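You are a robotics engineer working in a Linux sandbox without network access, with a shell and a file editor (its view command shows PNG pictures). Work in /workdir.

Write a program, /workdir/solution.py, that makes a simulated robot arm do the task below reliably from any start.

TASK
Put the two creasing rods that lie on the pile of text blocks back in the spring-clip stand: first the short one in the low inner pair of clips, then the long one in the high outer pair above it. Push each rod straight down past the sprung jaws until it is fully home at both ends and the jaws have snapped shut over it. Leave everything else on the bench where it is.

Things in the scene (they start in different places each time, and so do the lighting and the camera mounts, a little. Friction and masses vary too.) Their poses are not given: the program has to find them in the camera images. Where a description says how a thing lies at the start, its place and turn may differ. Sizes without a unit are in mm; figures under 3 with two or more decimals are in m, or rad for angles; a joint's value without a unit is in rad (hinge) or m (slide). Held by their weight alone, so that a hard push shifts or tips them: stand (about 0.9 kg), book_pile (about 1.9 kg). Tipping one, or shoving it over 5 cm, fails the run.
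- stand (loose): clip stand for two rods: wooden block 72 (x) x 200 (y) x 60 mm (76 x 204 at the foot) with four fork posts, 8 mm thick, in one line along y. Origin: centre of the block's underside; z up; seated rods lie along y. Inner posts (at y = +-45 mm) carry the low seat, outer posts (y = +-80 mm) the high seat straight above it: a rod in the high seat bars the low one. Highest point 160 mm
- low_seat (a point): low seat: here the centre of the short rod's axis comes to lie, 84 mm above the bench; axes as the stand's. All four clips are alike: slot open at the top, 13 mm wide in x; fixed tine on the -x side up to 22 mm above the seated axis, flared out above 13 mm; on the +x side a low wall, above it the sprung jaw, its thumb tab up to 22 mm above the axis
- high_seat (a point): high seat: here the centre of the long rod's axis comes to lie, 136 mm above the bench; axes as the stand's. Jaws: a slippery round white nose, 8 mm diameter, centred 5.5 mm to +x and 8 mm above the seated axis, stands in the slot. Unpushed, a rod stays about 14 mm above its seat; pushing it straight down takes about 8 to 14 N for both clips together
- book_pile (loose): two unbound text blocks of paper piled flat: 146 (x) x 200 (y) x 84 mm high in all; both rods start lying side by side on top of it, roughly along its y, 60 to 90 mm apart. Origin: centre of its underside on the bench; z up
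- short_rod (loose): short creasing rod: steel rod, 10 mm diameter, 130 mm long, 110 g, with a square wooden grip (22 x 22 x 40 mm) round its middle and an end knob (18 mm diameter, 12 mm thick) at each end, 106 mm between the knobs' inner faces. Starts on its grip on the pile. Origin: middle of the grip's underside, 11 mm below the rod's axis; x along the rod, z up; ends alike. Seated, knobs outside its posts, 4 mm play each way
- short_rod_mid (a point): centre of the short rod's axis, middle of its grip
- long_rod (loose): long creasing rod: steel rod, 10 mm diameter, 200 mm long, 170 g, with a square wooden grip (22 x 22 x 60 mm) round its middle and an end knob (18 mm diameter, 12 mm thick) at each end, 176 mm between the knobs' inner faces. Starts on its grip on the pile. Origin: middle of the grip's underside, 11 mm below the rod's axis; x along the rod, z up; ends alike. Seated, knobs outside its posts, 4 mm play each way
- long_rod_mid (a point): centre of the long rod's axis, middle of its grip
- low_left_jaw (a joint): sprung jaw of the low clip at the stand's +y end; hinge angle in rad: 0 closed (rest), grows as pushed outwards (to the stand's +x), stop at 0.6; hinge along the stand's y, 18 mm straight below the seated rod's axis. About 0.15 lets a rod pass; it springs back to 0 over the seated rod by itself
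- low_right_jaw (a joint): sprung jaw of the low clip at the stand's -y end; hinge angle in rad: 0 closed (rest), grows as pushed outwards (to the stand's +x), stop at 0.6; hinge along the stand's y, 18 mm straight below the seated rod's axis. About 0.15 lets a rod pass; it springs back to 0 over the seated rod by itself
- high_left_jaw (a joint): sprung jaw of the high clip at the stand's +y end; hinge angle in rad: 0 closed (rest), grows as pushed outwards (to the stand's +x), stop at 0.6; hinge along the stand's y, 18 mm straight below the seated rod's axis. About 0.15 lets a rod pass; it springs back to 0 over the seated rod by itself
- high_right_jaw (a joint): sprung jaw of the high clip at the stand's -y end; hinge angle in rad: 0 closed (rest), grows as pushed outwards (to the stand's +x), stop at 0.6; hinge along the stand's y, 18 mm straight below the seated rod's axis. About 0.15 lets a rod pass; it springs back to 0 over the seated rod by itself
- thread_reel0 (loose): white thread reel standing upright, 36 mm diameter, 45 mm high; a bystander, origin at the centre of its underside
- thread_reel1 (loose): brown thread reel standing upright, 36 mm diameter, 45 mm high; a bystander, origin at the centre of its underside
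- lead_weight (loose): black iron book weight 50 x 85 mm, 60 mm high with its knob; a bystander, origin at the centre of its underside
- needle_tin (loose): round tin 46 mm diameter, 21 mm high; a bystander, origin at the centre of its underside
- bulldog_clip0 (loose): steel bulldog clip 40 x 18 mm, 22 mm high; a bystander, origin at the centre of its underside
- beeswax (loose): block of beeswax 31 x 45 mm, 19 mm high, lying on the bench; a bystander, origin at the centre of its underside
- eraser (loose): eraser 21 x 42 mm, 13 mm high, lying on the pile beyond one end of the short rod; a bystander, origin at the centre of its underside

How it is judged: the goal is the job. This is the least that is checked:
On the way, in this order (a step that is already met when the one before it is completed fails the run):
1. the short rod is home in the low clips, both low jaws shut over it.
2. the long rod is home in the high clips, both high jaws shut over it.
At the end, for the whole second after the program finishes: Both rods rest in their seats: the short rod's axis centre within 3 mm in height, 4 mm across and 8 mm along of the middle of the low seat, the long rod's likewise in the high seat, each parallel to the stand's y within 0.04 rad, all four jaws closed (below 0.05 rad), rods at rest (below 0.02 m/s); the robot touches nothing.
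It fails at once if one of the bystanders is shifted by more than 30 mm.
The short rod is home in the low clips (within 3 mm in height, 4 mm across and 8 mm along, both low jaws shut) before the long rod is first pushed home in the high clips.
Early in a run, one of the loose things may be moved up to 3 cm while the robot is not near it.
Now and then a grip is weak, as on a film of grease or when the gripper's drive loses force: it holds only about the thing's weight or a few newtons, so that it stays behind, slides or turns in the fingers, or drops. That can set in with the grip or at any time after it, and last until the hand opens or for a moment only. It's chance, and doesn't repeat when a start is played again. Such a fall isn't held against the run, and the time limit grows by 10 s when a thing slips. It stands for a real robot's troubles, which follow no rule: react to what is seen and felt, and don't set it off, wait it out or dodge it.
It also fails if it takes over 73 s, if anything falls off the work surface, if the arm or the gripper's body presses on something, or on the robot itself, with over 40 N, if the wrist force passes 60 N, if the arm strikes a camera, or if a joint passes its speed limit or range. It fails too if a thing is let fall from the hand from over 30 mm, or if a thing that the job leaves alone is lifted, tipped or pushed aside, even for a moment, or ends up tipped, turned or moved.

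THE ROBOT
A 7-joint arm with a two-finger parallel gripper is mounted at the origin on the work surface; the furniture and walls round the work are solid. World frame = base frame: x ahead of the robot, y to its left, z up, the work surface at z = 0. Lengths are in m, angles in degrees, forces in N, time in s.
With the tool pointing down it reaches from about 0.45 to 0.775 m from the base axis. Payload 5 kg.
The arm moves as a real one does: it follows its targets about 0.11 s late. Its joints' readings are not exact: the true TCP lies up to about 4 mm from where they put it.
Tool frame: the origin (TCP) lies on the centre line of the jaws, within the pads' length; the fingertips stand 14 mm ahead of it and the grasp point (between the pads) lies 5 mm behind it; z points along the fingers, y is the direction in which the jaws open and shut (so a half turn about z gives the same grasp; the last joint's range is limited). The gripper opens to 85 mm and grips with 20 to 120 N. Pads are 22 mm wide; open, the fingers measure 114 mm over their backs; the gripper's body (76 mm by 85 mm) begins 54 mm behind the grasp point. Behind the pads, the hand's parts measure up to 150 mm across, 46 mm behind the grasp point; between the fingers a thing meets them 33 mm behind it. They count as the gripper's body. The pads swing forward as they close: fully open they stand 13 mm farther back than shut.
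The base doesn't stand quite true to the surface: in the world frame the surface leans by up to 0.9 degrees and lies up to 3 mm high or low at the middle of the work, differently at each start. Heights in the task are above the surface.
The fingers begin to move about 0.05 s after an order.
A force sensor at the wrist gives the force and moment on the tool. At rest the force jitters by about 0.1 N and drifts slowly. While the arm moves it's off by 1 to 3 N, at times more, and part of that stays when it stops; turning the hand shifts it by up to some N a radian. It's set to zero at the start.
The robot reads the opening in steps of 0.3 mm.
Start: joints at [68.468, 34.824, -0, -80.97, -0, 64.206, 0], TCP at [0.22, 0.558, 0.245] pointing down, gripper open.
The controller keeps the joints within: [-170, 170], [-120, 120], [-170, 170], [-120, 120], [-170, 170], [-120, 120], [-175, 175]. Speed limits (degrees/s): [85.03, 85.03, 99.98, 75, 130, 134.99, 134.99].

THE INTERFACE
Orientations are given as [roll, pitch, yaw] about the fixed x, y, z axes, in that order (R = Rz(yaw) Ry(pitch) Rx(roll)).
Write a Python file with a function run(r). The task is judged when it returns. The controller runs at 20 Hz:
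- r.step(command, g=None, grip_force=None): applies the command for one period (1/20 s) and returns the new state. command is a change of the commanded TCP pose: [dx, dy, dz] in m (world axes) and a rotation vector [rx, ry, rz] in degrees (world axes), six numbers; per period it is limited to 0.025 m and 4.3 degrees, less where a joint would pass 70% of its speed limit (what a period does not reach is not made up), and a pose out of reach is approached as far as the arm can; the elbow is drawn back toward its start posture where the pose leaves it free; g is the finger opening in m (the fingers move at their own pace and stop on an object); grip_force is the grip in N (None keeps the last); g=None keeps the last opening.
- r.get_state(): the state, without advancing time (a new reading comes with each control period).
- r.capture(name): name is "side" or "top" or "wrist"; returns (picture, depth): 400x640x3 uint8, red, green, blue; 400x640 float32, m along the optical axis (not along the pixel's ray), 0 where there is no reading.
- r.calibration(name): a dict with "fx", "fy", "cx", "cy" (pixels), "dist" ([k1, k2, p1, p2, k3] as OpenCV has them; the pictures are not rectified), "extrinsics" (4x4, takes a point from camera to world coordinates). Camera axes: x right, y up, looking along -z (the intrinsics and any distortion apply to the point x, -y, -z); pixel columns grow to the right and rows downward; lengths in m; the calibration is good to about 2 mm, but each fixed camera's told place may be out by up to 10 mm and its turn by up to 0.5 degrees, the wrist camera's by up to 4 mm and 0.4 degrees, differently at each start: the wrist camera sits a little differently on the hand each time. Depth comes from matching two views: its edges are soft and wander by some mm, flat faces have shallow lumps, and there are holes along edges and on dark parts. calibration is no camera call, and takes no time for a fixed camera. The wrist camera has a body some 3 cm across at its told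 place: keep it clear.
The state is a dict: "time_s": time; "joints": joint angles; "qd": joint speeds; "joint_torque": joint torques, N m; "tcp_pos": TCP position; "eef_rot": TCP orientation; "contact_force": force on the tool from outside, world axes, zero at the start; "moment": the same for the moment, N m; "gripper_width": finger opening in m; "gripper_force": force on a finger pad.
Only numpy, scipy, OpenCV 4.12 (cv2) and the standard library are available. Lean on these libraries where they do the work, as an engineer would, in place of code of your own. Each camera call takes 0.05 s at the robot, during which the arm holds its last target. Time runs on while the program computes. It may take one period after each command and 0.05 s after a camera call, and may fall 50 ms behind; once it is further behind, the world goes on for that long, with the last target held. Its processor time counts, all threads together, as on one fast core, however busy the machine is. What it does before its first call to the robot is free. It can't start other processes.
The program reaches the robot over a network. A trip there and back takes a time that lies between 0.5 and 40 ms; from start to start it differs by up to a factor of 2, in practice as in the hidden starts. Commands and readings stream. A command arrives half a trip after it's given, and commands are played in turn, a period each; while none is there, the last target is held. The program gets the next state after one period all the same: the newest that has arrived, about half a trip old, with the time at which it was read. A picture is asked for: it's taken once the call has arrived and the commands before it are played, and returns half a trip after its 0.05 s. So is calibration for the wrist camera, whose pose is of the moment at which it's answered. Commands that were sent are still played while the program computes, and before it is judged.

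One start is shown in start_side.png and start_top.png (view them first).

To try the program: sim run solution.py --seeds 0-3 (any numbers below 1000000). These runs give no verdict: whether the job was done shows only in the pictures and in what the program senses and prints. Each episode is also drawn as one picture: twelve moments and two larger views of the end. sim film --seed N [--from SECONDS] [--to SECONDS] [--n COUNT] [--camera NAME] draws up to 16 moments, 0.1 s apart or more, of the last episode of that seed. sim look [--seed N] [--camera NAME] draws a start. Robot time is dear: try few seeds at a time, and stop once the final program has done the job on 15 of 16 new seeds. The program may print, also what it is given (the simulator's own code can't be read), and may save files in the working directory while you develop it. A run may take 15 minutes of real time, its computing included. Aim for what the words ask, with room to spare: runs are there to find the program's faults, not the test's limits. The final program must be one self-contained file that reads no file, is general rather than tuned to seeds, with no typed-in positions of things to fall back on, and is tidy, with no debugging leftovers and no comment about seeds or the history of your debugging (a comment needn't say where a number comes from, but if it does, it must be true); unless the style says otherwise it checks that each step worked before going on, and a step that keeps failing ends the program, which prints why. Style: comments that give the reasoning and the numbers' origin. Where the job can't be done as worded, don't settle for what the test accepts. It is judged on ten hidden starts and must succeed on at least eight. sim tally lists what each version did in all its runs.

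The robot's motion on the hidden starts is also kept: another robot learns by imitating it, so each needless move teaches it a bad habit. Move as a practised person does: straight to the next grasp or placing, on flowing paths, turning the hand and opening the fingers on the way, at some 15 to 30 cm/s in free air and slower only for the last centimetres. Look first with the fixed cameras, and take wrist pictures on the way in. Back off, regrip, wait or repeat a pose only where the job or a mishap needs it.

View /workdir/start_side.png

View /workdir/start_top.png

```bash
cd /workdir; ls -la; sim --help; nproc; python3 -c "import matplotlib; print(1)"; python3 --version
```

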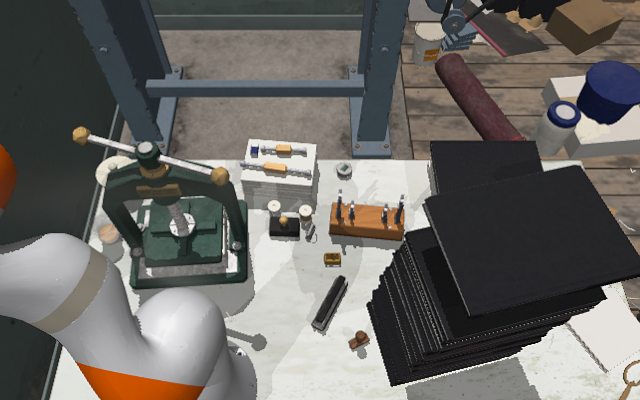

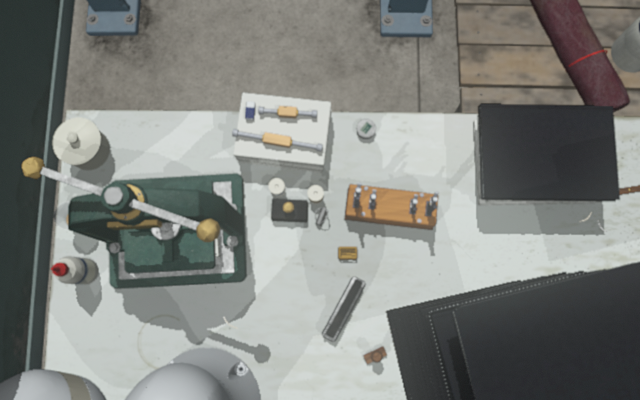

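```text
total 648
drwxr-xr-x  3 agent agent   4096 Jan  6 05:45 .
drwxr-xr-x 23 root  root    4096 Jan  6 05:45 ..
drwxr-xr-x  2 agent agent   4096 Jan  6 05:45 pics
-rw-r--r--  1 agent agent 348903 Jan  1  1970 start_side.png
-rw-r--r--  1 agent agent 298408 Jan  1  1970 start_top.png
usage: sim [-h] {run,look,film,tally} ...

positional arguments:
  {run,look,film,tally}

options:
  -h, --help            show this help message and exit
4
Python 3.13.15
Traceback (most recent call last):
  File "<string>", line 1, in <module>
    import matplotlib; print(1)
    ^^^^^^^^^^^^^^^^^
ModuleNotFoundError: No module named 'matplotlib'
```

```bash
cd /workdir; for c in run look film tally; do sim $c --help; done; ls pics; for s in 1 2 3; do sim look --seed $s; done; ls pics
```

```text
usage: sim run [-h] [--seeds SEEDS] [--film] program

positional arguments:
  program

options:
  -h, --help     show this help message and exit
  --seeds SEEDS
  --film
usage: sim look [-h] [--seed SEED] [--camera CAMERA]

options:
  -h, --help       show this help message and exit
  --seed SEED
  --camera CAMERA
usage: sim film [-h] [--seed SEED] [--from START] [--to STOP] [--n N]
                [--camera CAMERA]

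options:
  -h, --help       show this help message and exit
  --seed SEED
  --from START
  --to STOP
  --n N
  --camera CAMERA
usage: sim tally [-h] [program]

positional arguments:
  program

options:
  -h, --help  show this help message and exit
picture: /workdir/pics/look_1.png
picture: /workdir/pics/look_2.png
picture: /workdir/pics/look_3.png
look_1.png
look_2.png
look_3.png
```

View /workdir/pics/look_1.png

View /workdir/pics/look_2.png

View /workdir/pics/look_3.png

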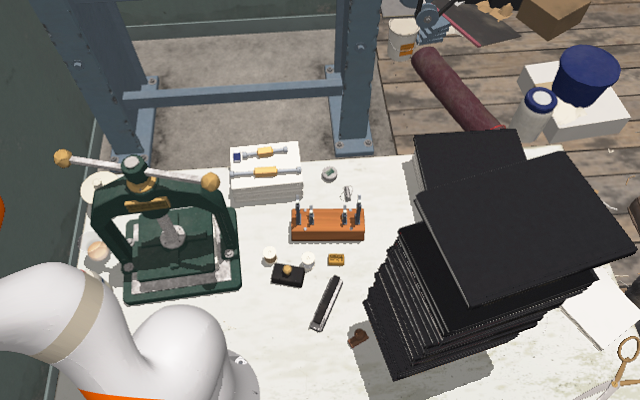

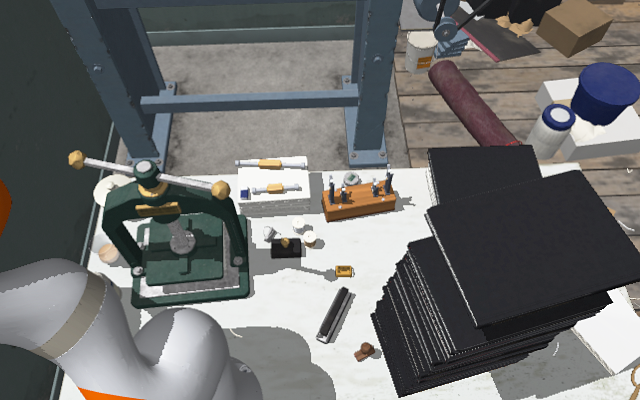

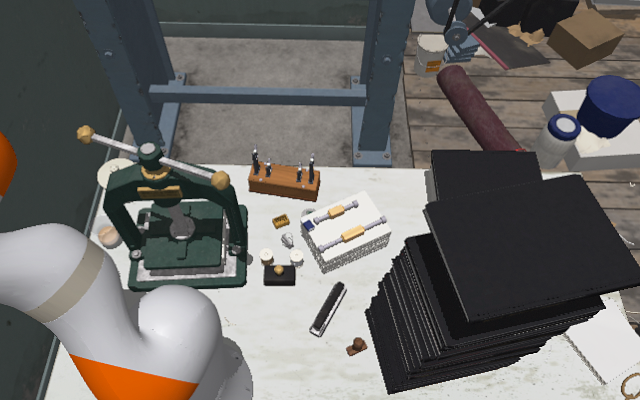

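```bash
cd /workdir; mkdir -p data; cat > probe.py <<'E'
import numpy as np, pickle, os, glob
def run(r):
    d={'state':r.get_state()}
    for n in ('top','side','wrist'):
        d[n]=(r.capture(n), r.calibration(n))
    k=len(glob.glob('data/p*.pkl'))
    pickle.dump(d,open(f'data/p{os.getpid()}_{np.random.randint(1e6)}.pkl','wb'))
    print(d['state'])
    for n in ('top','side','wrist'): print(n,d[n][1])
E
sim run probe.py --seeds 0-3; ls -la data pics
```

```text
seed 0: ran (1.47 s)
  peaks (forces smoothed over 0.04 s; joint_speed as a share of its limit): {'wrist_N': 0.03, 'joint_speed': 0.0}
  printed:
    {'time_s': 0.0, 'joints': array([ 6.84667384e+01,  3.48234284e+01,  3.29312129e-03, -8.09697160e+01,
           -8.65522071e-07,  6.42011909e+01,  3.25177019e-03]), 'qd': array([-0.05900157, -0.04263967, -0.02594448, -0.03628959,  0.01104375,
            0.03976807,  0.00983545]), 'joint_torque': array([-2.37111175e-01, -5.86325112e+01, -5.25136906e-01,  2.37730215e+01,
           -6.45894958e-01,  2.89529184e-02,  2.88288203e-02]), 'tcp_pos': array([0.22020128, 0.55815061, 0.24533528]), 'eef_rot': array([-1.79998120e+02, -5.66467128e-03,  6.84661902e+01]), 'contact_force': array([0., 0., 0.]), 'moment': array([-0.00136607, -0.00088362, -0.00205479]), 'gripper_force': 0.0, 'gripper_width': 0.08552599999999999}
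    top {'fx': 629.7888157589374, 'fy': 629.7888157589374, 'cx': 325.0743623694283, 'cy': 200.8815102388846, 'dist': array([-0.07320367,  0.        ,  0.        ,  0.        ,  0.        ]), 'extrinsics': array([[-2.66952444e-04,  9.81806129e-01, -1.89885898e-01,
             2.16921640e-01],
           [-9.99980543e-01, -1.44551914e-03, -6.06823523e-03,
            -2.63137308e-01],
           [-6.23231424e-03,  1.89880583e-01,  9.81787412e-01,
             1.39920351e+00],
           [ 0.00000000e+00,  0.00000000e+00,  0.00000000e+00,
             1.00000000e+00]])}
    side {'fx': 500.7282442673001, 'fy': 500.7282442673001, 'cx': 314.7332808530756, 'cy': 208.90774397211655, 'dist': array([-0.00955023,  0.        ,  0.        ,  0.        ,  0.        ]), 'extrinsics': array([[-0.06947992,  0.85386521, -0.51583597, -0.23851879],
           [-0.99735373, -0.07055049,  0.0175549 , -0.25859196],
           [-0.02140296,  0.51569064,  0.85650749,  1.23083729],
           [ 0.        ,  0.        ,  0.        ,  1.        ]])}
    wrist {'fx': 367.4419707415854, 'fy': 367.4419707415854, 'cx': 314.78590724467847, 'cy': 196.9389996146227, 'dist': array([-0.07865405,  0.        ,  0.        ,  0.        ,  0.        ]), 'extrinsics': array([[ 0.93032716,  0.34617976,  0.12104108,  0.25439776],
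           [-0.36672927,  0.87909774,  0.30446151,  0.6351235 ],
           [-0.00100852, -0.32763812,  0.94480275,  0.37416818],
           [ 0.        ,  0.        ,  0.        ,  1.        ]])}
seed 1: ran (1.46 s)
  peaks (forces smoothed over 0.04 s; joint_speed as a share of its limit): {'wrist_N': 0.03, 'joint_speed': 0.0}
  printed:
    {'time_s': 0.0, 'joints': array([ 6.84688231e+01,  3.48253340e+01,  3.92332150e-04, -8.09717910e+01,
            5.82381589e-04,  6.42067051e+01, -8.73779093e-04]), 'qd': array([-0.03768925,  0.00975123,  0.04368384,  0.0344062 ,  0.03494018,
            0.01525896,  0.01672722]), 'joint_torque': array([-6.99780520e-01, -5.81451318e+01, -7.22677065e-01,  2.39956520e+01,
           -6.41745391e-01,  4.93381647e-03,  2.82583779e-02]), 'tcp_pos': array([0.22018723, 0.55810464, 0.24530228]), 'eef_rot': array([-1.79999252e+02,  3.83012138e-03,  6.84697655e+01]), 'contact_force': array([0., 0., 0.]), 'moment': array([ 0.00202768, -0.00463924,  0.00137257]), 'gripper_force': 0.0, 'gripper_width': 0.08552599999999999}
    top {'fx': 629.7888157589374, 'fy': 629.7888157589374, 'cx': 325.0743623694283, 'cy': 200.8815102388846, 'dist': array([-0.07320367,  0.        ,  0.        ,  0.        ,  0.        ]), 'extrinsics': array([[-0.01889046,  0.98787329, -0.15410875,  0.22865162],
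           [-0.99981956, -0.01835642,  0.00488765, -0.25949508],
           [ 0.00199949,  0.15417327,  0.9880418 ,  1.39147742],
           [ 0.        ,  0.        ,  0.        ,  1.        ]])}
    side {'fx': 500.7282442673001, 'fy': 500.7282442673001, 'cx': 314.7332808530756, 'cy': 208.90774397211655, 'dist': array([-0.00955023,  0.        ,  0.        ,  0.        ,  0.        ]), 'extrinsics': array([[-8.22696332e-02,  8.70726019e-01, -4.84838022e-01,
            -2.05541355e-01],
           [-9.96609652e-01, -7.23432539e-02,  3.91874321e-02,
            -2.42709204e-01],
           [-9.53243378e-04,  4.86418188e-01,  8.73725608e-01,
             1.25966563e+00],
           [ 0.00000000e+00,  0.00000000e+00,  0.00000000e+00,
             1.00000000e+00]])}
    wrist {'fx': 367.4419707415854, 'fy': 367.4419707415854, 'cx': 314.78590724467847, 'cy': 196.9389996146227, 'dist': array([-0.07865405,  0.        ,  0.        ,  0.        ,  0.        ]), 'extrinsics': array([[ 0.93032704,  0.34617998,  0.12104139,  0.25439864],
           [-0.36672957,  0.8790976 ,  0.30446155,  0.63512318],
           [-0.00100871, -0.32763827,  0.9448027 ,  0.37416987],
           [ 0.        ,  0.        ,  0.        ,  1.        ]])}
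seed 2: ran (1.47 s)
  peaks (forces smoothed over 0.04 s; joint_speed as a share of its limit): {'wrist_N': 0.03, 'joint_speed': 0.0}
  printed:
    {'time_s': 0.0, 'joints': array([ 6.84716298e+01,  3.48254087e+01,  1.72767564e-03, -8.09699179e+01,
           -1.68191958e-03,  6.42083700e+01,  5.14349568e-04]), 'qd': array([ 0.026008  ,  0.01596509,  0.0355117 , -0.02463899,  0.01479036,
            0.05784995,  0.01014422]), 'joint_torque': array([-1.23243704e-01, -5.87320798e+01, -5.04428747e-01,  2.37295327e+01,
           -6.31428348e-01,  3.93957803e-02, -4.92141302e-03]), 'tcp_pos': array([0.22015965, 0.55812259, 0.24531327]), 'eef_rot': array([1.79999472e+02, 3.69662844e-03, 6.84732656e+01]), 'contact_force': array([0., 0., 0.]), 'moment': array([ 0.00051066,  0.00266417, -0.00145101]), 'gripper_force': 0.0, 'gripper_width': 0.08552599999999999}
    top {'fx': 629.7888157589374, 'fy': 629.7888157589374, 'cx': 325.0743623694283, 'cy': 200.8815102388846, 'dist': array([-0.07320367,  0.        ,  0.        ,  0.        ,  0.        ]), 'extrinsics': array([[-0.02955972,  0.98134495, -0.18996925,  0.19741478],
           [-0.99936742, -0.03277493, -0.0138048 , -0.2848669 ],
           [-0.01977349,  0.18944101,  0.98169298,  1.42069355],
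           [ 0.        ,  0.        ,  0.        ,  1.        ]])}
    side {'fx': 500.7282442673001, 'fy': 500.7282442673001, 'cx': 314.7332808530756, 'cy': 208.90774397211655, 'dist': array([-0.00955023,  0.        ,  0.        ,  0.        ,  0.        ]), 'extrinsics': array([[-0.0318187 ,  0.85189715, -0.52274163, -0.21824865],
           [-0.99912797, -0.04125657, -0.00641885, -0.25929923],
           [-0.02703472,  0.52208155,  0.852467  ,  1.24512027],
           [ 0.        ,  0.        ,  0.        ,  1.        ]])}
    wrist {'fx': 367.4419707415854, 'fy': 367.4419707415854, 'cx': 314.78590724467847, 'cy': 196.9389996146227, 'dist': array([-0.07865405,  0.        ,  0.        ,  0.        ,  0.        ]), 'extrinsics': array([[ 0.93032714,  0.34617978,  0.1210412 ,  0.25440047],
           [-0.36672932,  0.87909772,  0.3044615 ,  0.63512079],
           [-0.00100862, -0.32763816,  0.94480274,  0.37417274],
           [ 0.        ,  0.        ,  0.        ,  1.        ]])}
seed 3: ran (1.46 s)
  peaks (forces smoothed over 0.04 s; joint_speed as a share of its limit): {'wrist_N': 0.05, 'joint_speed': 0.0}
  printed:
    {'time_s': 0.0, 'joints': array([ 6.84696024e+01,  3.48250348e+01, -3.48892907e-04, -8.09701497e+01,
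            3.39642250e-03,  6.42056023e+01,  1.16630402e-03]), 'qd': array([-0.00130429,  0.0309718 , -0.00755752, -0.01260873, -0.00455187,
           -0.04637864,  0.00254158]), 'joint_torque': array([ 7.04160211e-01, -5.86746558e+01, -1.08263505e-01,  2.37159623e+01,
           -5.98484952e-01,  5.42163335e-02,  3.49596211e-02]), 'tcp_pos': array([0.22018168, 0.55812752, 0.24531573]), 'eef_rot': array([-1.79997141e+02,  7.86884904e-04,  6.84666718e+01]), 'contact_force': array([0., 0., 0.]), 'moment': array([-0.00134951, -0.00187606, -0.00286883]), 'gripper_force': 0.0, 'gripper_width': 0.08552599999999999}
    top {'fx': 629.7888157589374, 'fy': 629.7888157589374, 'cx': 325.0743623694283, 'cy': 200.8815102388846, 'dist': array([-0.07320367,  0.        ,  0.        ,  0.        ,  0.        ]), 'extrinsics': array([[-0.01209395,  0.98211309, -0.18790318,  0.19490876],
           [-0.99990111, -0.01322695, -0.00477698, -0.27635396],
           [-0.00717692,  0.18782683,  0.98217594,  1.41002908],
           [ 0.        ,  0.        ,  0.        ,  1.        ]])}
    side {'fx': 500.7282442673001, 'fy': 500.7282442673001, 'cx': 314.7332808530756, 'cy': 208.90774397211655, 'dist': array([-0.00955023,  0.        ,  0.        ,  0.        ,  0.        ]), 'extrinsics': array([[ 0.01242087,  0.8459931 , -0.53304914, -0.25775202],
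           [-0.99975537,  0.02026375,  0.0088644 , -0.25234827],
           [ 0.01830079,  0.53280864,  0.84603784,  1.2319682 ],
           [ 0.        ,  0.        ,  0.        ,  1.        ]])}
    wrist {'fx': 367.4419707415854, 'fy': 367.4419707415854, 'cx': 314.78590724467847, 'cy': 196.9389996146227, 'dist': array([-0.07865405,  0.        ,  0.        ,  0.        ,  0.        ]), 'extrinsics': array([[ 0.93032708,  0.3461799 ,  0.12104131,  0.25439853],
           [-0.36672947,  0.87909764,  0.30446155,  0.6351223 ],
           [-0.00100865, -0.32763824,  0.94480271,  0.37416912],
           [ 0.        ,  0.        ,  0.        ,  1.        ]])}
4 run
data:
total 21016
drwxr-xr-x 2 agent agent    4096 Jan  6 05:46 .
drwxr-xr-x 4 agent agent    4096 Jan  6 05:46 ..
-rw-r--r-- 1 agent agent 5378009 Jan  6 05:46 p929_686819.pkl
-rw-r--r-- 1 agent agent 5378009 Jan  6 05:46 p930_921848.pkl
-rw-r--r-- 1 agent agent 5378009 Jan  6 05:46 p934_580396.pkl
-rw-r--r-- 1 agent agent 5378009 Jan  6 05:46 p937_642553.pkl

pics:
total 1036
drwxr-xr-x 2 agent agent   4096 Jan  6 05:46 .
drwxr-xr-x 4 agent agent   4096 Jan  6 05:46 ..
-rw-r--r-- 1 agent agent 349599 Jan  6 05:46 look_1.png
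-rw-r--r-- 1 agent agent 351821 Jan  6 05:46 look_2.png
-rw-r--r-- 1 agent agent 346322 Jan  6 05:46 look_3.png
```

```bash
cd /workdir; cat > tools.py <<'E'
import numpy as np, cv2, pickle, glob
def cloud(depth, cal):
    K=np.array([[cal['fx'],0,cal['cx']],[0,cal['fy'],cal['cy']],[0,0,1]])
    v,u=np.mgrid[:400,:640]
    n=cv2.undistortPoints(np.stack([u,v],-1).reshape(-1,1,2).astype(np.float64),K,np.array(cal['dist'])).reshape(400,640,2)
    p=np.stack([n[...,0]*depth,-n[...,1]*depth,-depth],-1)
    E=np.array(cal['extrinsics'])
    return p@E[:3,:3].T+E[:3,3]
def hmap(Ps,x0=-0.2,x1=0.9,y0=-0.9,y1=0.8,res=0.004):
    H=np.full((int((x1-x0)/res),int((y1-y0)/res)),-1.)
    for P in Ps:
        i=((x1-P[:,0])/res).astype(int); j=((y1-P[:,1])/res).astype(int)
        ok=(i>=0)&(i<H.shape[0])&(j>=0)&(j<H.shape[1])
        np.maximum.at(H,(i[ok],j[ok]),P[ok,2])
    return H
def col(H,lo,hi):
    im=cv2.applyColorMap(np.clip((H-lo)/(hi-lo)*255,0,255).astype(np.uint8),cv2.COLORMAP_TURBO); im[H<-0.5]=0; return im
E
cat > a.py <<'E'
from tools import *
fs=sorted(glob.glob('data/p*.pkl'))
ims=[];cr=[]
for f in fs:
    d=pickle.load(open(f,'rb'))
    print(f,d['top'][1]['extrinsics'][:3,3])
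    Ps=[cloud(d[n][0][1],d[n][1])[d[n][0][1]>0] for n in ('top','side','wrist')]
    H=hmap(Ps); im=cv2.resize(col(H,0,0.6),None,fx=2,fy=2,interpolation=0)
    for y in np.arange(-0.8,0.8,0.2): cv2.putText(im,f'{y:.1f}',(int((0.8-y)/0.002),12),0,0.4,(255,255,255)); cv2.line(im,(int((0.8-y)/0.002),0),(int((0.8-y)/0.002),550),(90,90,90))
    for x in np.arange(0,0.9,0.2): cv2.putText(im,f'{x:.1f}',(0,int((0.9-x)/0.002)),0,0.4,(255,255,255)); cv2.line(im,(0,int((0.9-x)/0.002)),(850,int((0.9-x)/0.002)),(90,90,90))
    ims.append(im)
    P=np.concatenate(Ps); m=(P[:,0]>0.3)&(P[:,1]>-0.05)&(P[:,1]<0.45); print('press top',np.sort(P[m,2])[-10], P[m][np.argsort(P[m,2])[-10]])
    m=(P[:,0]>0.1)&(P[:,1]<-0.35); print('stack top',np.sort(P[m,2])[-10])
    (rgb,dep),cal=d['top']; Z=cloud(dep,cal)[...,2]; Z[dep==0]=-1
    cr.append(np.hstack([cv2.resize(x[70:270,200:470],None,fx=3,fy=3,interpolation=0) for x in (rgb[...,::-1],col(Z,0,0.17))]))
cv2.imwrite('pics/h.png',np.vstack([np.hstack(ims[:2]),np.hstack(ims[2:])]))
cv2.imwrite('pics/c.png',np.vstack(cr[:2])); cv2.imwrite('pics/w.png',d['wrist'][0][0][...,::-1])
E
python3 a.py
```

View /workdir/pics/h.png

View /workdir/pics/c.png

View /workdir/pics/w.png

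```text
data/p929_686819.pkl [ 0.22865162 -0.25949508  1.39147742]
press top 0.44882771626414275 [0.37584363 0.08732418 0.44882772]
stack top 0.541801040213687
data/p930_921848.pkl [ 0.21692164 -0.26313731  1.39920351]
press top 0.45984310059979117 [0.38798076 0.07853968 0.4598431 ]
stack top 0.543772435942219
data/p934_580396.pkl [ 0.19741478 -0.2848669   1.42069355]
press top 0.46458343617600817 [0.38068249 0.06425128 0.46458344]
stack top 0.544363088673383
data/p937_642553.pkl [ 0.19490876 -0.27635396  1.41002908]
press top 0.44891063607299475 [0.36567226 0.07172645 0.44891064]
stack top 0.5373984040827018
```

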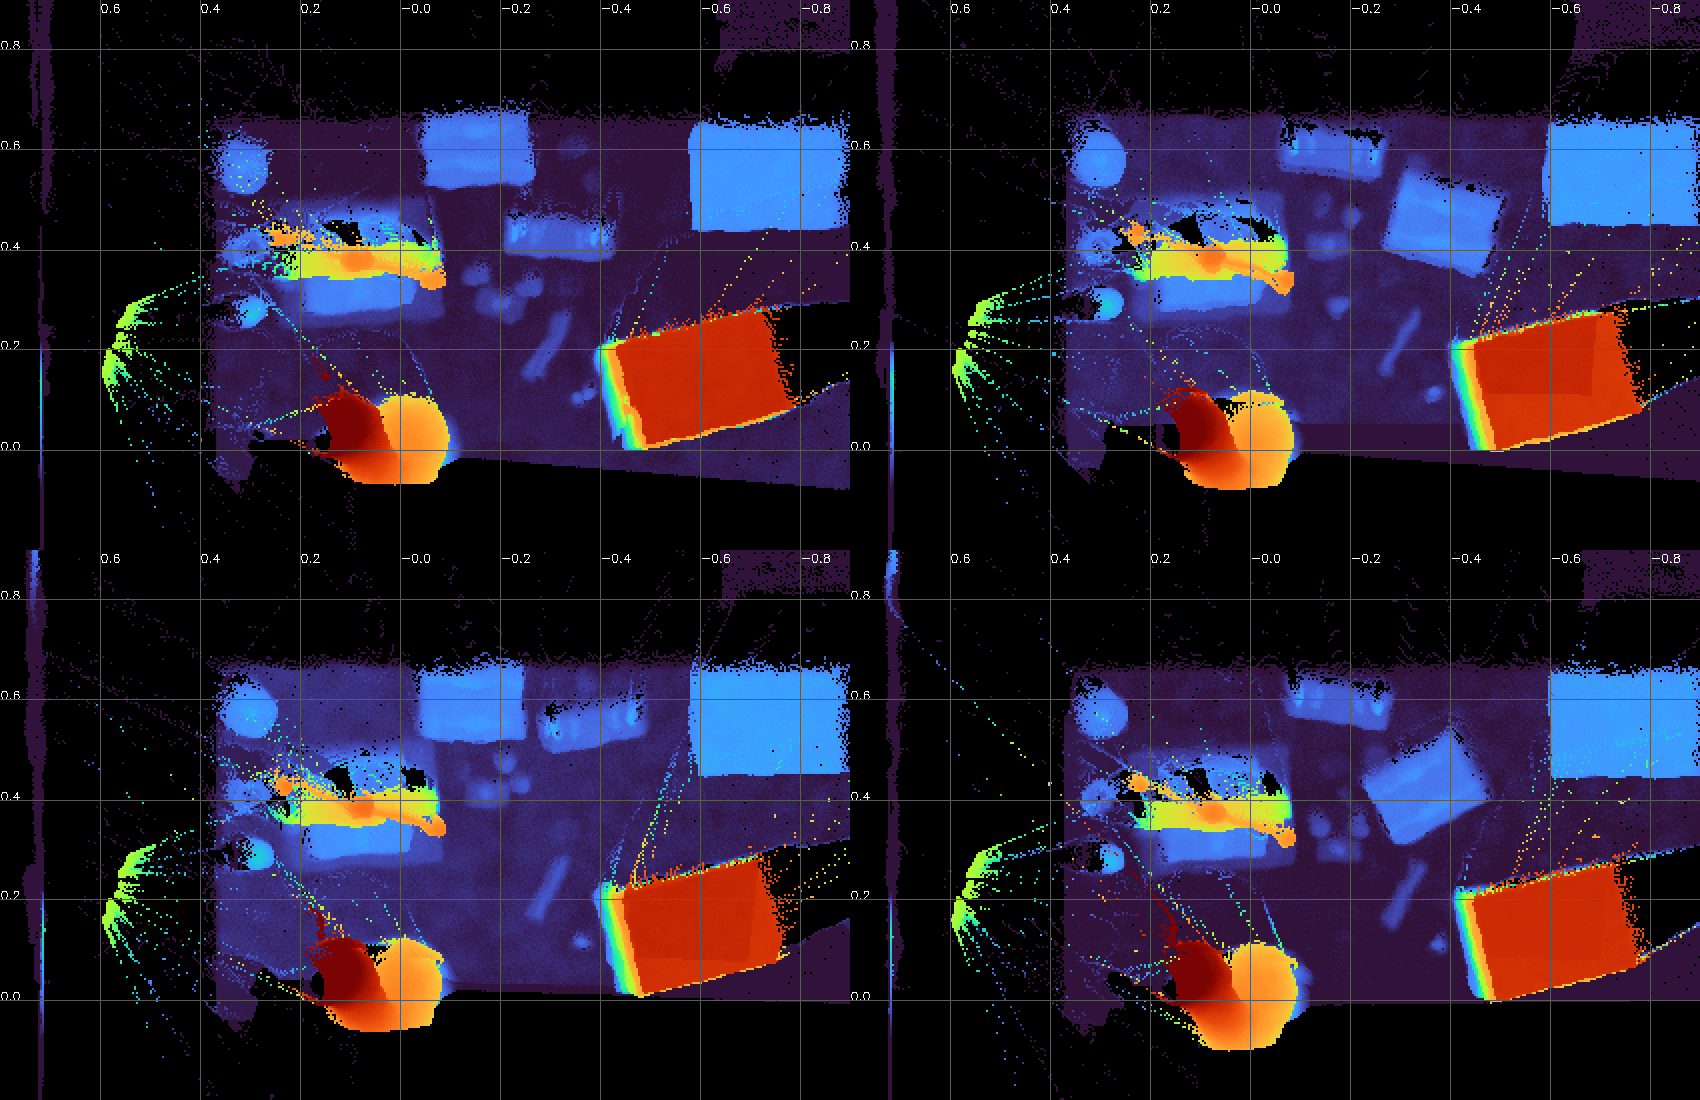

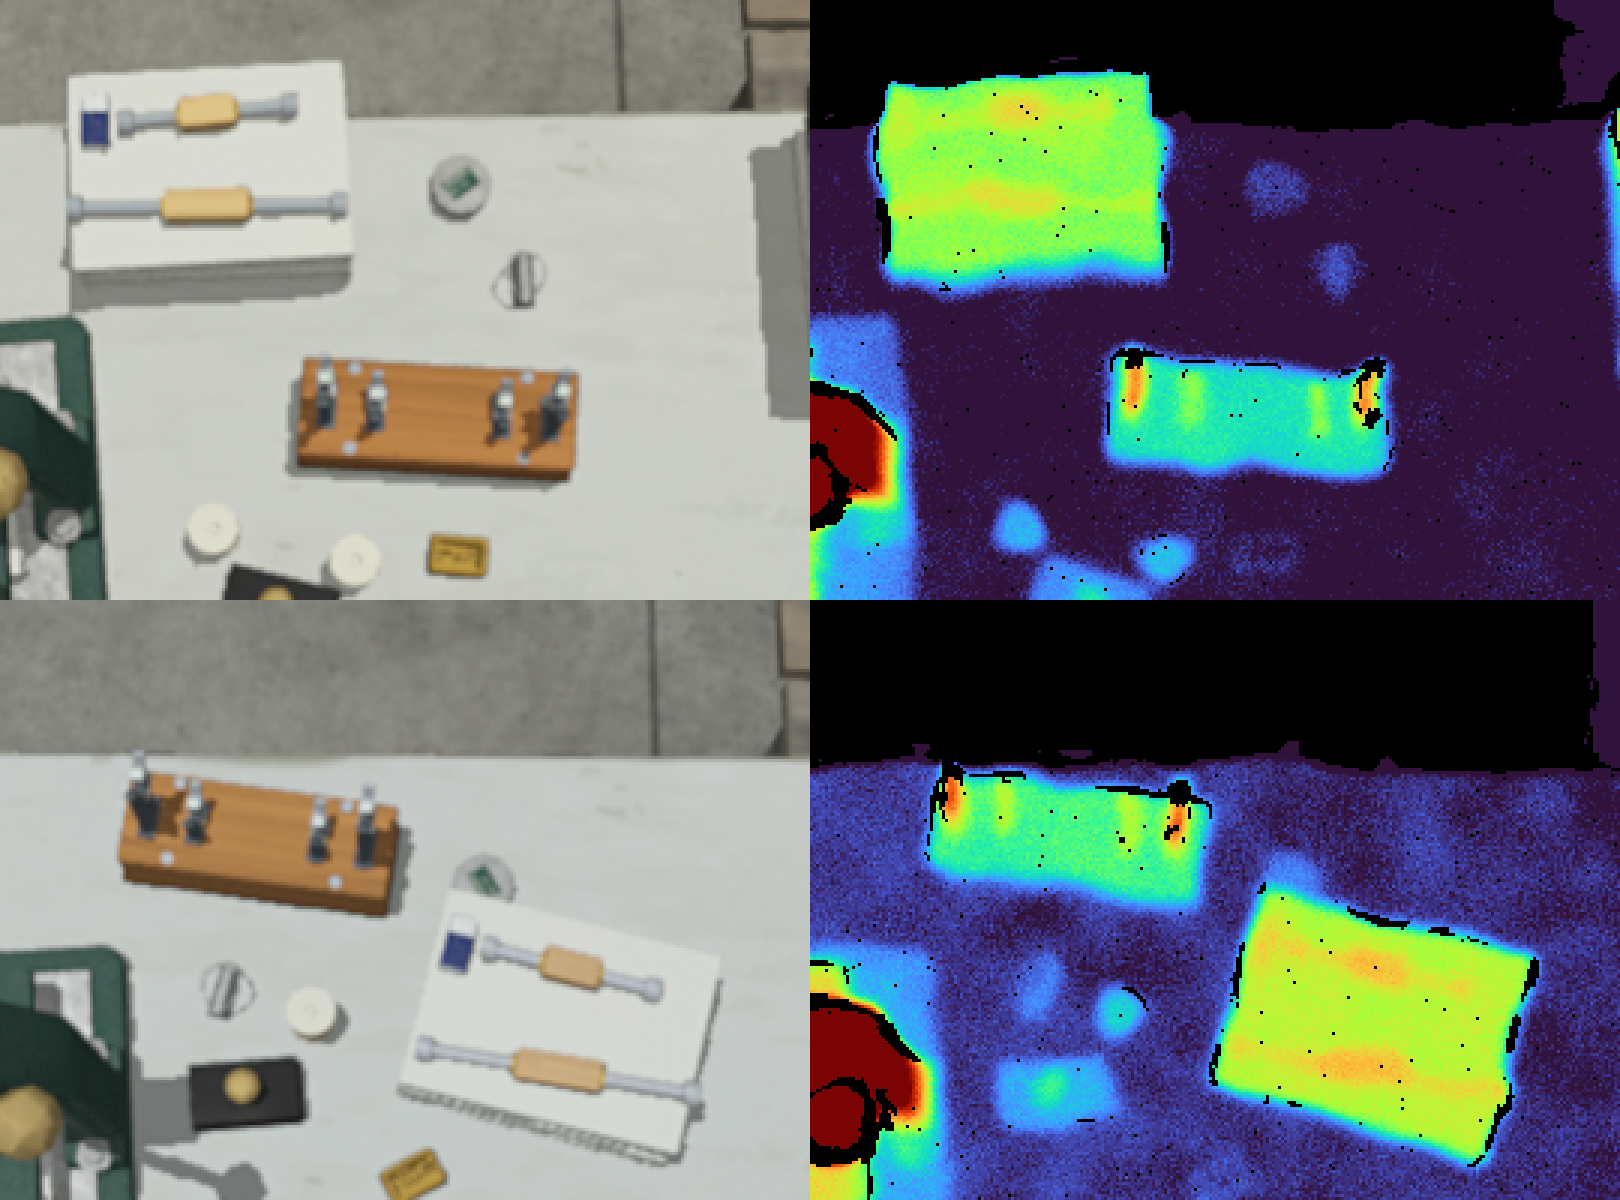

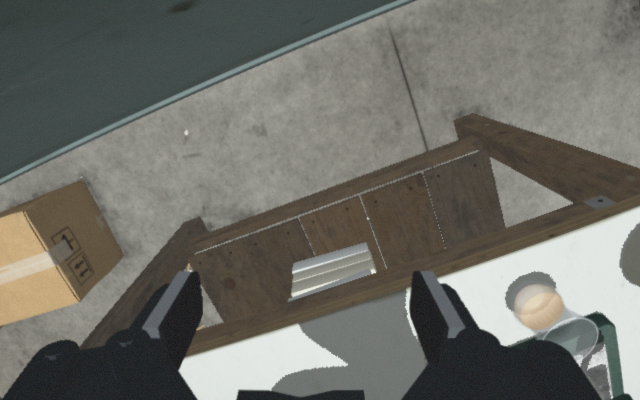

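```bash
cd /workdir; cat > a.py <<'E'
from tools import *
from scipy.spatial.transform import Rotation as R
fs=sorted(glob.glob('data/p*.pkl'))
np.set_printoptions(precision=4,suppress=True)
for f in fs:
    d=pickle.load(open(f,'rb'))
    s=d['state']; T=np.eye(4); T[:3,:3]=R.from_euler('xyz',s['eef_rot'],degrees=True).as_matrix(); T[:3,3]=s['tcp_pos']
    if f==fs[0]: print(np.linalg.inv(T)@d['wrist'][1]['extrinsics'])
    for n in ('top','side'):
        (rgb,dep),cal=d[n]; P=cloud(dep,cal)
        m=(dep>0)&(abs(P[...,2])<0.03)&(P[...,0]>0.1)&(P[...,0]<0.65)&(P[...,1]>-0.6)&(P[...,1]<0.1)
        Q=P[m]; A=np.c_[Q[:,0]-.5,Q[:,1]+.25,np.ones(len(Q))]; k=np.ones(len(Q),bool)
        for i in range(5):
            c=np.linalg.lstsq(A[k],Q[k,2],rcond=None)[0]; e=Q[:,2]-A@c; k=abs(e)<2.5*e[k].std()
        print(n,'plane',c,e[k].std())
        h=P[...,2]-(c[0]*(P[...,0]-.5)+c[1]*(P[...,1]+.25)+c[2])
        hsv=cv2.cvtColor(rgb,cv2.COLOR_RGB2HSV)
        m=(hsv[...,0]>5)&(hsv[...,0]<28)&(hsv[...,1]>60)&(hsv[...,2]>60)&(dep>0)&(h>-0.02)
        nn,lab,st,_=cv2.connectedComponentsWithStats(m.astype(np.uint8))
        for i in range(1,nn):
            if st[i,4]>25 and n=='top':
                k=lab==i; print('  ',st[i,4],np.median(P[k],0),np.median(h[k]).round(3),np.median(hsv[k],0))
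        k=(dep>0)&(P[...,0]>0.7)&(P[...,2]>0.05)
        if k.any(): print('far',np.percentile(P[k],[1,10,50,99],axis=0))
E
python3 a.py
```

```text
[[ 0.0003  0.9448  0.3276  0.0842]
 [ 1.     -0.0006  0.0008  0.0036]
 [ 0.001   0.3276 -0.9448 -0.1289]
 [ 0.      0.      0.      1.    ]]
top plane [-0.0148  0.0048 -0.0033] 0.003716338634403646
   228 [ 0.6335 -0.149   0.0993] 0.104 [ 20. 101. 217.]
   331 [ 0.5672 -0.148   0.0947] 0.099 [ 20. 103. 213.]
   279 [0.4193 0.2397 0.4269] 0.427 [ 21. 119. 173.]
   123 [ 0.4814 -0.9623  0.0009] 0.007 [ 14. 126. 101.]
   2712 [ 0.4121 -0.3085  0.056 ] 0.058 [ 15. 157. 173.]
   122 [0.3944 0.0698 0.3852] 0.385 [ 21. 115. 181.]
   217 [0.3564 0.0833 0.3815] 0.381 [ 21. 119. 120.]
   377 [ 0.3354 -0.0638  0.4276] 0.428 [ 21. 119. 167.]
   285 [0.3473 0.0748 0.3401] 0.34 [ 21. 122. 112.]
   256 [ 0.3238 -0.3237  0.0036] 0.005 [ 21.  165.  161.5]
   135 [ 0.2884 -0.1922  0.0496] 0.05 [ 21. 117. 156.]
   36 [ 0.1107 -0.3739  0.0082] 0.006 [ 13. 121.  69.]
   144 [ 0.1011 -0.3478  0.0397] 0.038 [ 13. 120.  71.]
side plane [-0.0113  0.0007  0.0004] 0.0037133630823706406
far [[ 1.186  -0.8448  0.0506]
 [ 1.2066 -0.7352  0.0554]
 [ 1.2812  0.5303  0.0757]
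 [ 1.3837  0.7157  0.1438]]
top plane [-0.0018  0.0104  0.0081] 0.0037619089495448703
   2690 [ 0.5819 -0.1695  0.0656] 0.057 [ 15. 145. 170.]
   196 [0.4388 0.2226 0.4362] 0.423 [ 21. 112. 165.]
   209 [ 0.4843 -0.3909  0.1087] 0.102 [ 18.  94. 196.]
   60 [ 0.4861 -0.9607  0.0076] 0.007 [ 13.  118.   96.5]
   99 [0.4008 0.0542 0.3904] 0.379 [ 21. 112. 104.]
   310 [ 0.4123 -0.381   0.1091] 0.102 [ 17.  93. 198.]
   213 [0.3658 0.0708 0.3925] 0.381 [ 22. 108. 143.]
   129 [ 0.4094 -0.1583  0.0557] 0.046 [ 21. 109. 153.]
   293 [0.3567 0.0647 0.3513] 0.34 [ 22. 109. 147.]
   334 [ 0.3392 -0.0766  0.4376] 0.427 [ 21. 111. 169.]
   250 [ 0.3481 -0.2808  0.0128] 0.005 [ 21. 156. 156.]
   219 [ 0.1161 -0.3667  0.0393] 0.032 [ 13. 115. 102.]
side plane [ 0.0019  0.0178 -0.0095] 0.004815569519007952
far [[ 1.1026 -0.7531  0.0507]
 [ 1.2147 -0.5343  0.0581]
 [ 1.2857  0.5311  0.089 ]
 [ 1.4366  0.7395  0.1789]]
top plane [0.0077 0.0135 0.0152] 0.003838900681622538
   290 [ 0.6341 -0.1378  0.1154] 0.098 [ 20.  97. 214.]
   2599 [ 0.5335 -0.3836  0.0706] 0.057 [ 16. 152. 171.]
   206 [ 0.5518 -0.1537  0.1161] 0.099 [ 20.  98. 210.]
   114 [ 0.4936 -0.9667  0.0129] 0.007 [ 13.  124.  101.5]
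   198 [0.4276 0.2256 0.4404] 0.419 [ 21.  115.  167.5]
   114 [0.4024 0.0571 0.3963] 0.378 [ 21.  113.5 115.5]
   113 [ 0.4123 -0.1765  0.061 ] 0.045 [ 21. 117. 119.]
   204 [0.3631 0.0687 0.3991] 0.381 [ 21.  111.  155.5]
   373 [ 0.341  -0.0777  0.4372] 0.421 [ 21. 115. 173.]
   248 [0.355  0.0573 0.3613] 0.343 [ 22. 114. 136.]
   250 [ 0.3368 -0.3296  0.0212] 0.008 [ 21. 161. 166.]
   194 [ 0.118  -0.3641  0.0378] 0.027 [ 13.  118.  113.5]
side plane [0.0093 0.0171 0.0024] 0.00360584242838228
far [[ 0.8817 -0.7678  0.0512]
 [ 1.0347 -0.5644  0.0616]
 [ 1.2803  0.7244  0.1112]
 [ 1.4416  0.7418  0.2363]]
top plane [ 0.0129 -0.0028  0.0024] 0.0038046884811949525
   2561 [ 0.5782 -0.1783  0.0607] 0.057 [ 16. 144. 165.]
   176 [0.4255 0.2185 0.4253] 0.425 [ 21. 108. 172.]
   94 [ 0.488  -0.9719  0.0124] 0.008 [ 13.  115.5  96. ]
   233 [ 0.4677 -0.172   0.0076] 0.006 [ 21. 155. 158.]
   200 [ 0.4476 -0.3247  0.1043] 0.102 [ 19.  83. 220.]
   129 [0.3896 0.0521 0.3806] 0.38 [ 21. 107. 142.]
   197 [0.3532 0.0682 0.3773] 0.378 [ 21. 103. 183.]
   293 [ 0.3824 -0.3673  0.1067] 0.105 [ 19.  83. 221.]
   255 [0.3441 0.0514 0.343 ] 0.343 [ 21. 106. 164.]
   294 [ 0.3215 -0.0783  0.4267] 0.427 [ 21. 109. 169.]
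   125 [ 0.2982 -0.1772  0.0432] 0.044 [ 21. 106. 158.]
   197 [ 0.111  -0.3765  0.0291] 0.031 [ 13. 111. 107.]
side plane [ 0.0193 -0.0004 -0.0008] 0.004257389134877869
far [[ 0.8478 -0.8035  0.0509]
 [ 0.9453 -0.7296  0.0598]
 [ 1.1916  0.7135  0.1015]
 [ 1.3692  0.7259  0.2323]]
```

```bash
cd /workdir; cat > probe2.py <<'E'
import numpy as np, pickle, os, cv2
from scipy.spatial.transform import Rotation as R
def cloud(depth, cal):
    K=np.array([[cal['fx'],0,cal['cx']],[0,cal['fy'],cal['cy']],[0,0,1]])
    v,u=np.mgrid[:400,:640]
    n=cv2.undistortPoints(np.stack([u,v],-1).reshape(-1,1,2).astype(np.float64),K,np.array(cal['dist'])).reshape(400,640,2)
    p=np.stack([n[...,0]*depth,-n[...,1]*depth,-depth],-1)
    E=np.array(cal['extrinsics'])
    return p@E[:3,:3].T+E[:3,3]
def run(r):
    log=[];pics=[]
    rgb,dep=r.capture('top'); cal=r.calibration('top'); P=cloud(dep,cal)
    hsv=cv2.cvtColor(rgb,cv2.COLOR_RGB2HSV)
    m=(hsv[...,0]>5)&(hsv[...,0]<28)&(hsv[...,1]>60)&(hsv[...,2]>60)&(dep>0)&(P[...,2]>0.04)&(P[...,2]<0.14)&(P[...,0]>.3)
    nn,lab,st,_=cv2.connectedComponentsWithStats(m.astype(np.uint8))
    def pose(i):
        Q=P[lab==i]; c=Q.mean(0); v=np.linalg.svd(Q[:,:2]-c[:2],full_matrices=False)[2][0]
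        if v[1]>0:v=-v
        return c,np.degrees(np.arctan2(v[1],v[0]))
    stand=pose(1+np.argmax(st[1:,4]))
    rods=[pose(i) for i in sorted(range(1,nn),key=lambda i:st[i,4]) if 150<st[i,4]<500 and P[lab==i][:,2].mean()>.085]
    print(stand,rods)
    s=r.get_state(); cur=np.r_[s['tcp_pos'],s['eef_rot'][2]]
    def step(t,g=None):
        nonlocal cur
        d=t-cur; s=r.step([*d[:3],0,0,d[3]],g); cur=t.copy(); log.append((cur.copy(),s))
    def snap(tag):
        s0=r.get_state(); im=r.capture('wrist'); s1=r.get_state(); c=r.calibration('wrist')
        pics.append(dict(tag=tag,im=im,s0=s0,s1=s1,cal=c,s2=r.get_state()))
    def go(t,T,g=None,mid=None):
        a=cur.copy(); n=int(T*20)
        for k in range(1,n+1):
            u=k/n; u=u*u*(3-2*u); step(a+(np.array(t)-a)*u,g)
            if mid and k==n//2: snap(mid)
    def hold(n=8,g=None):
        for _ in range(n): step(cur,g)
    c,y=rods[0]; a=cur.copy(); a0=np.arctan2(a[1],a[0]); a1=np.arctan2(c[1],c[0]); r1=np.hypot(*c[:2])
    n=110
    for k in range(1,n+1):
        u=k/n; u=u*u*(3-2*u); az=a0+(a1-a0)*u
        rr=np.interp(u,[0,.25,.75,1],[.6,.67,.67,r1]); z=np.interp(u,[0,.25,.75,1],[a[2],.29,.29,.26])
        step(np.array([rr*np.cos(az),rr*np.sin(az),z,a[3]+(y-a[3])*u]),0.046)
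    hold(); snap('rod26')
    go([*c[:2],.20,y],.8); hold(); snap('rod20')
    go([*c[:2],.15,y],.8); hold(); snap('rod15')
    go([*c[:2],.26,y],1,mid='rodmoving'); 
    c,y=stand
    go([*c[:2],.26,y],2,mid='moving'); hold(); snap('st26')
    go([*c[:2],.20,y],.8,g=0.022); hold(); snap('st20')
    go([*c[:2],.14,y],.8); hold(); snap('st14')
    fn=f'data/q{np.random.randint(1e6)}.pkl'; print(fn)
    pickle.dump(dict(log=log,pics=pics,stand=stand,rods=rods),open(fn,'wb'))
E
sim run probe2.py --seeds 2-3; ls pics
```

```text
seed 2: ran (15.97 s, 0.05 s of it while the program computed)
  peaks (forces smoothed over 0.04 s; joint_speed as a share of its limit): {'wrist_N': 2.73, 'joint_speed': 0.31}
  printed:
    (array([ 0.53854483, -0.38439042,  0.07032734]), np.float64(-79.97526108201173)) [(array([ 0.55163707, -0.15369105,  0.1160866 ]), np.float64(-89.04303260133216)), (array([ 0.63562069, -0.13835532,  0.11447674]), np.float64(-94.71831077895195))]
    data/q478630.pkl
seed 3: ran (15.94 s, 0.05 s of it while the program computed)
  peaks (forces smoothed over 0.04 s; joint_speed as a share of its limit): {'wrist_N': 2.59, 'joint_speed': 0.37}
  printed:
    (array([ 0.583442  , -0.18156734,  0.06176826]), np.float64(-99.47663667779631)) [(array([ 0.44796819, -0.32460641,  0.10390614]), np.float64(-62.69797911967597)), (array([ 0.38217113, -0.36732179,  0.10607385]), np.float64(-61.45542146909954))]
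    data/q289815.pkl
seed 2 drawn, picture: /workdir/pics/film_6_2.png
seed 3 drawn, picture: /workdir/pics/film_6_3.png
2 run
c.png
film_6_2.png
film_6_3.png
h.png
look_1.png
look_2.png
look_3.png
w.png
```

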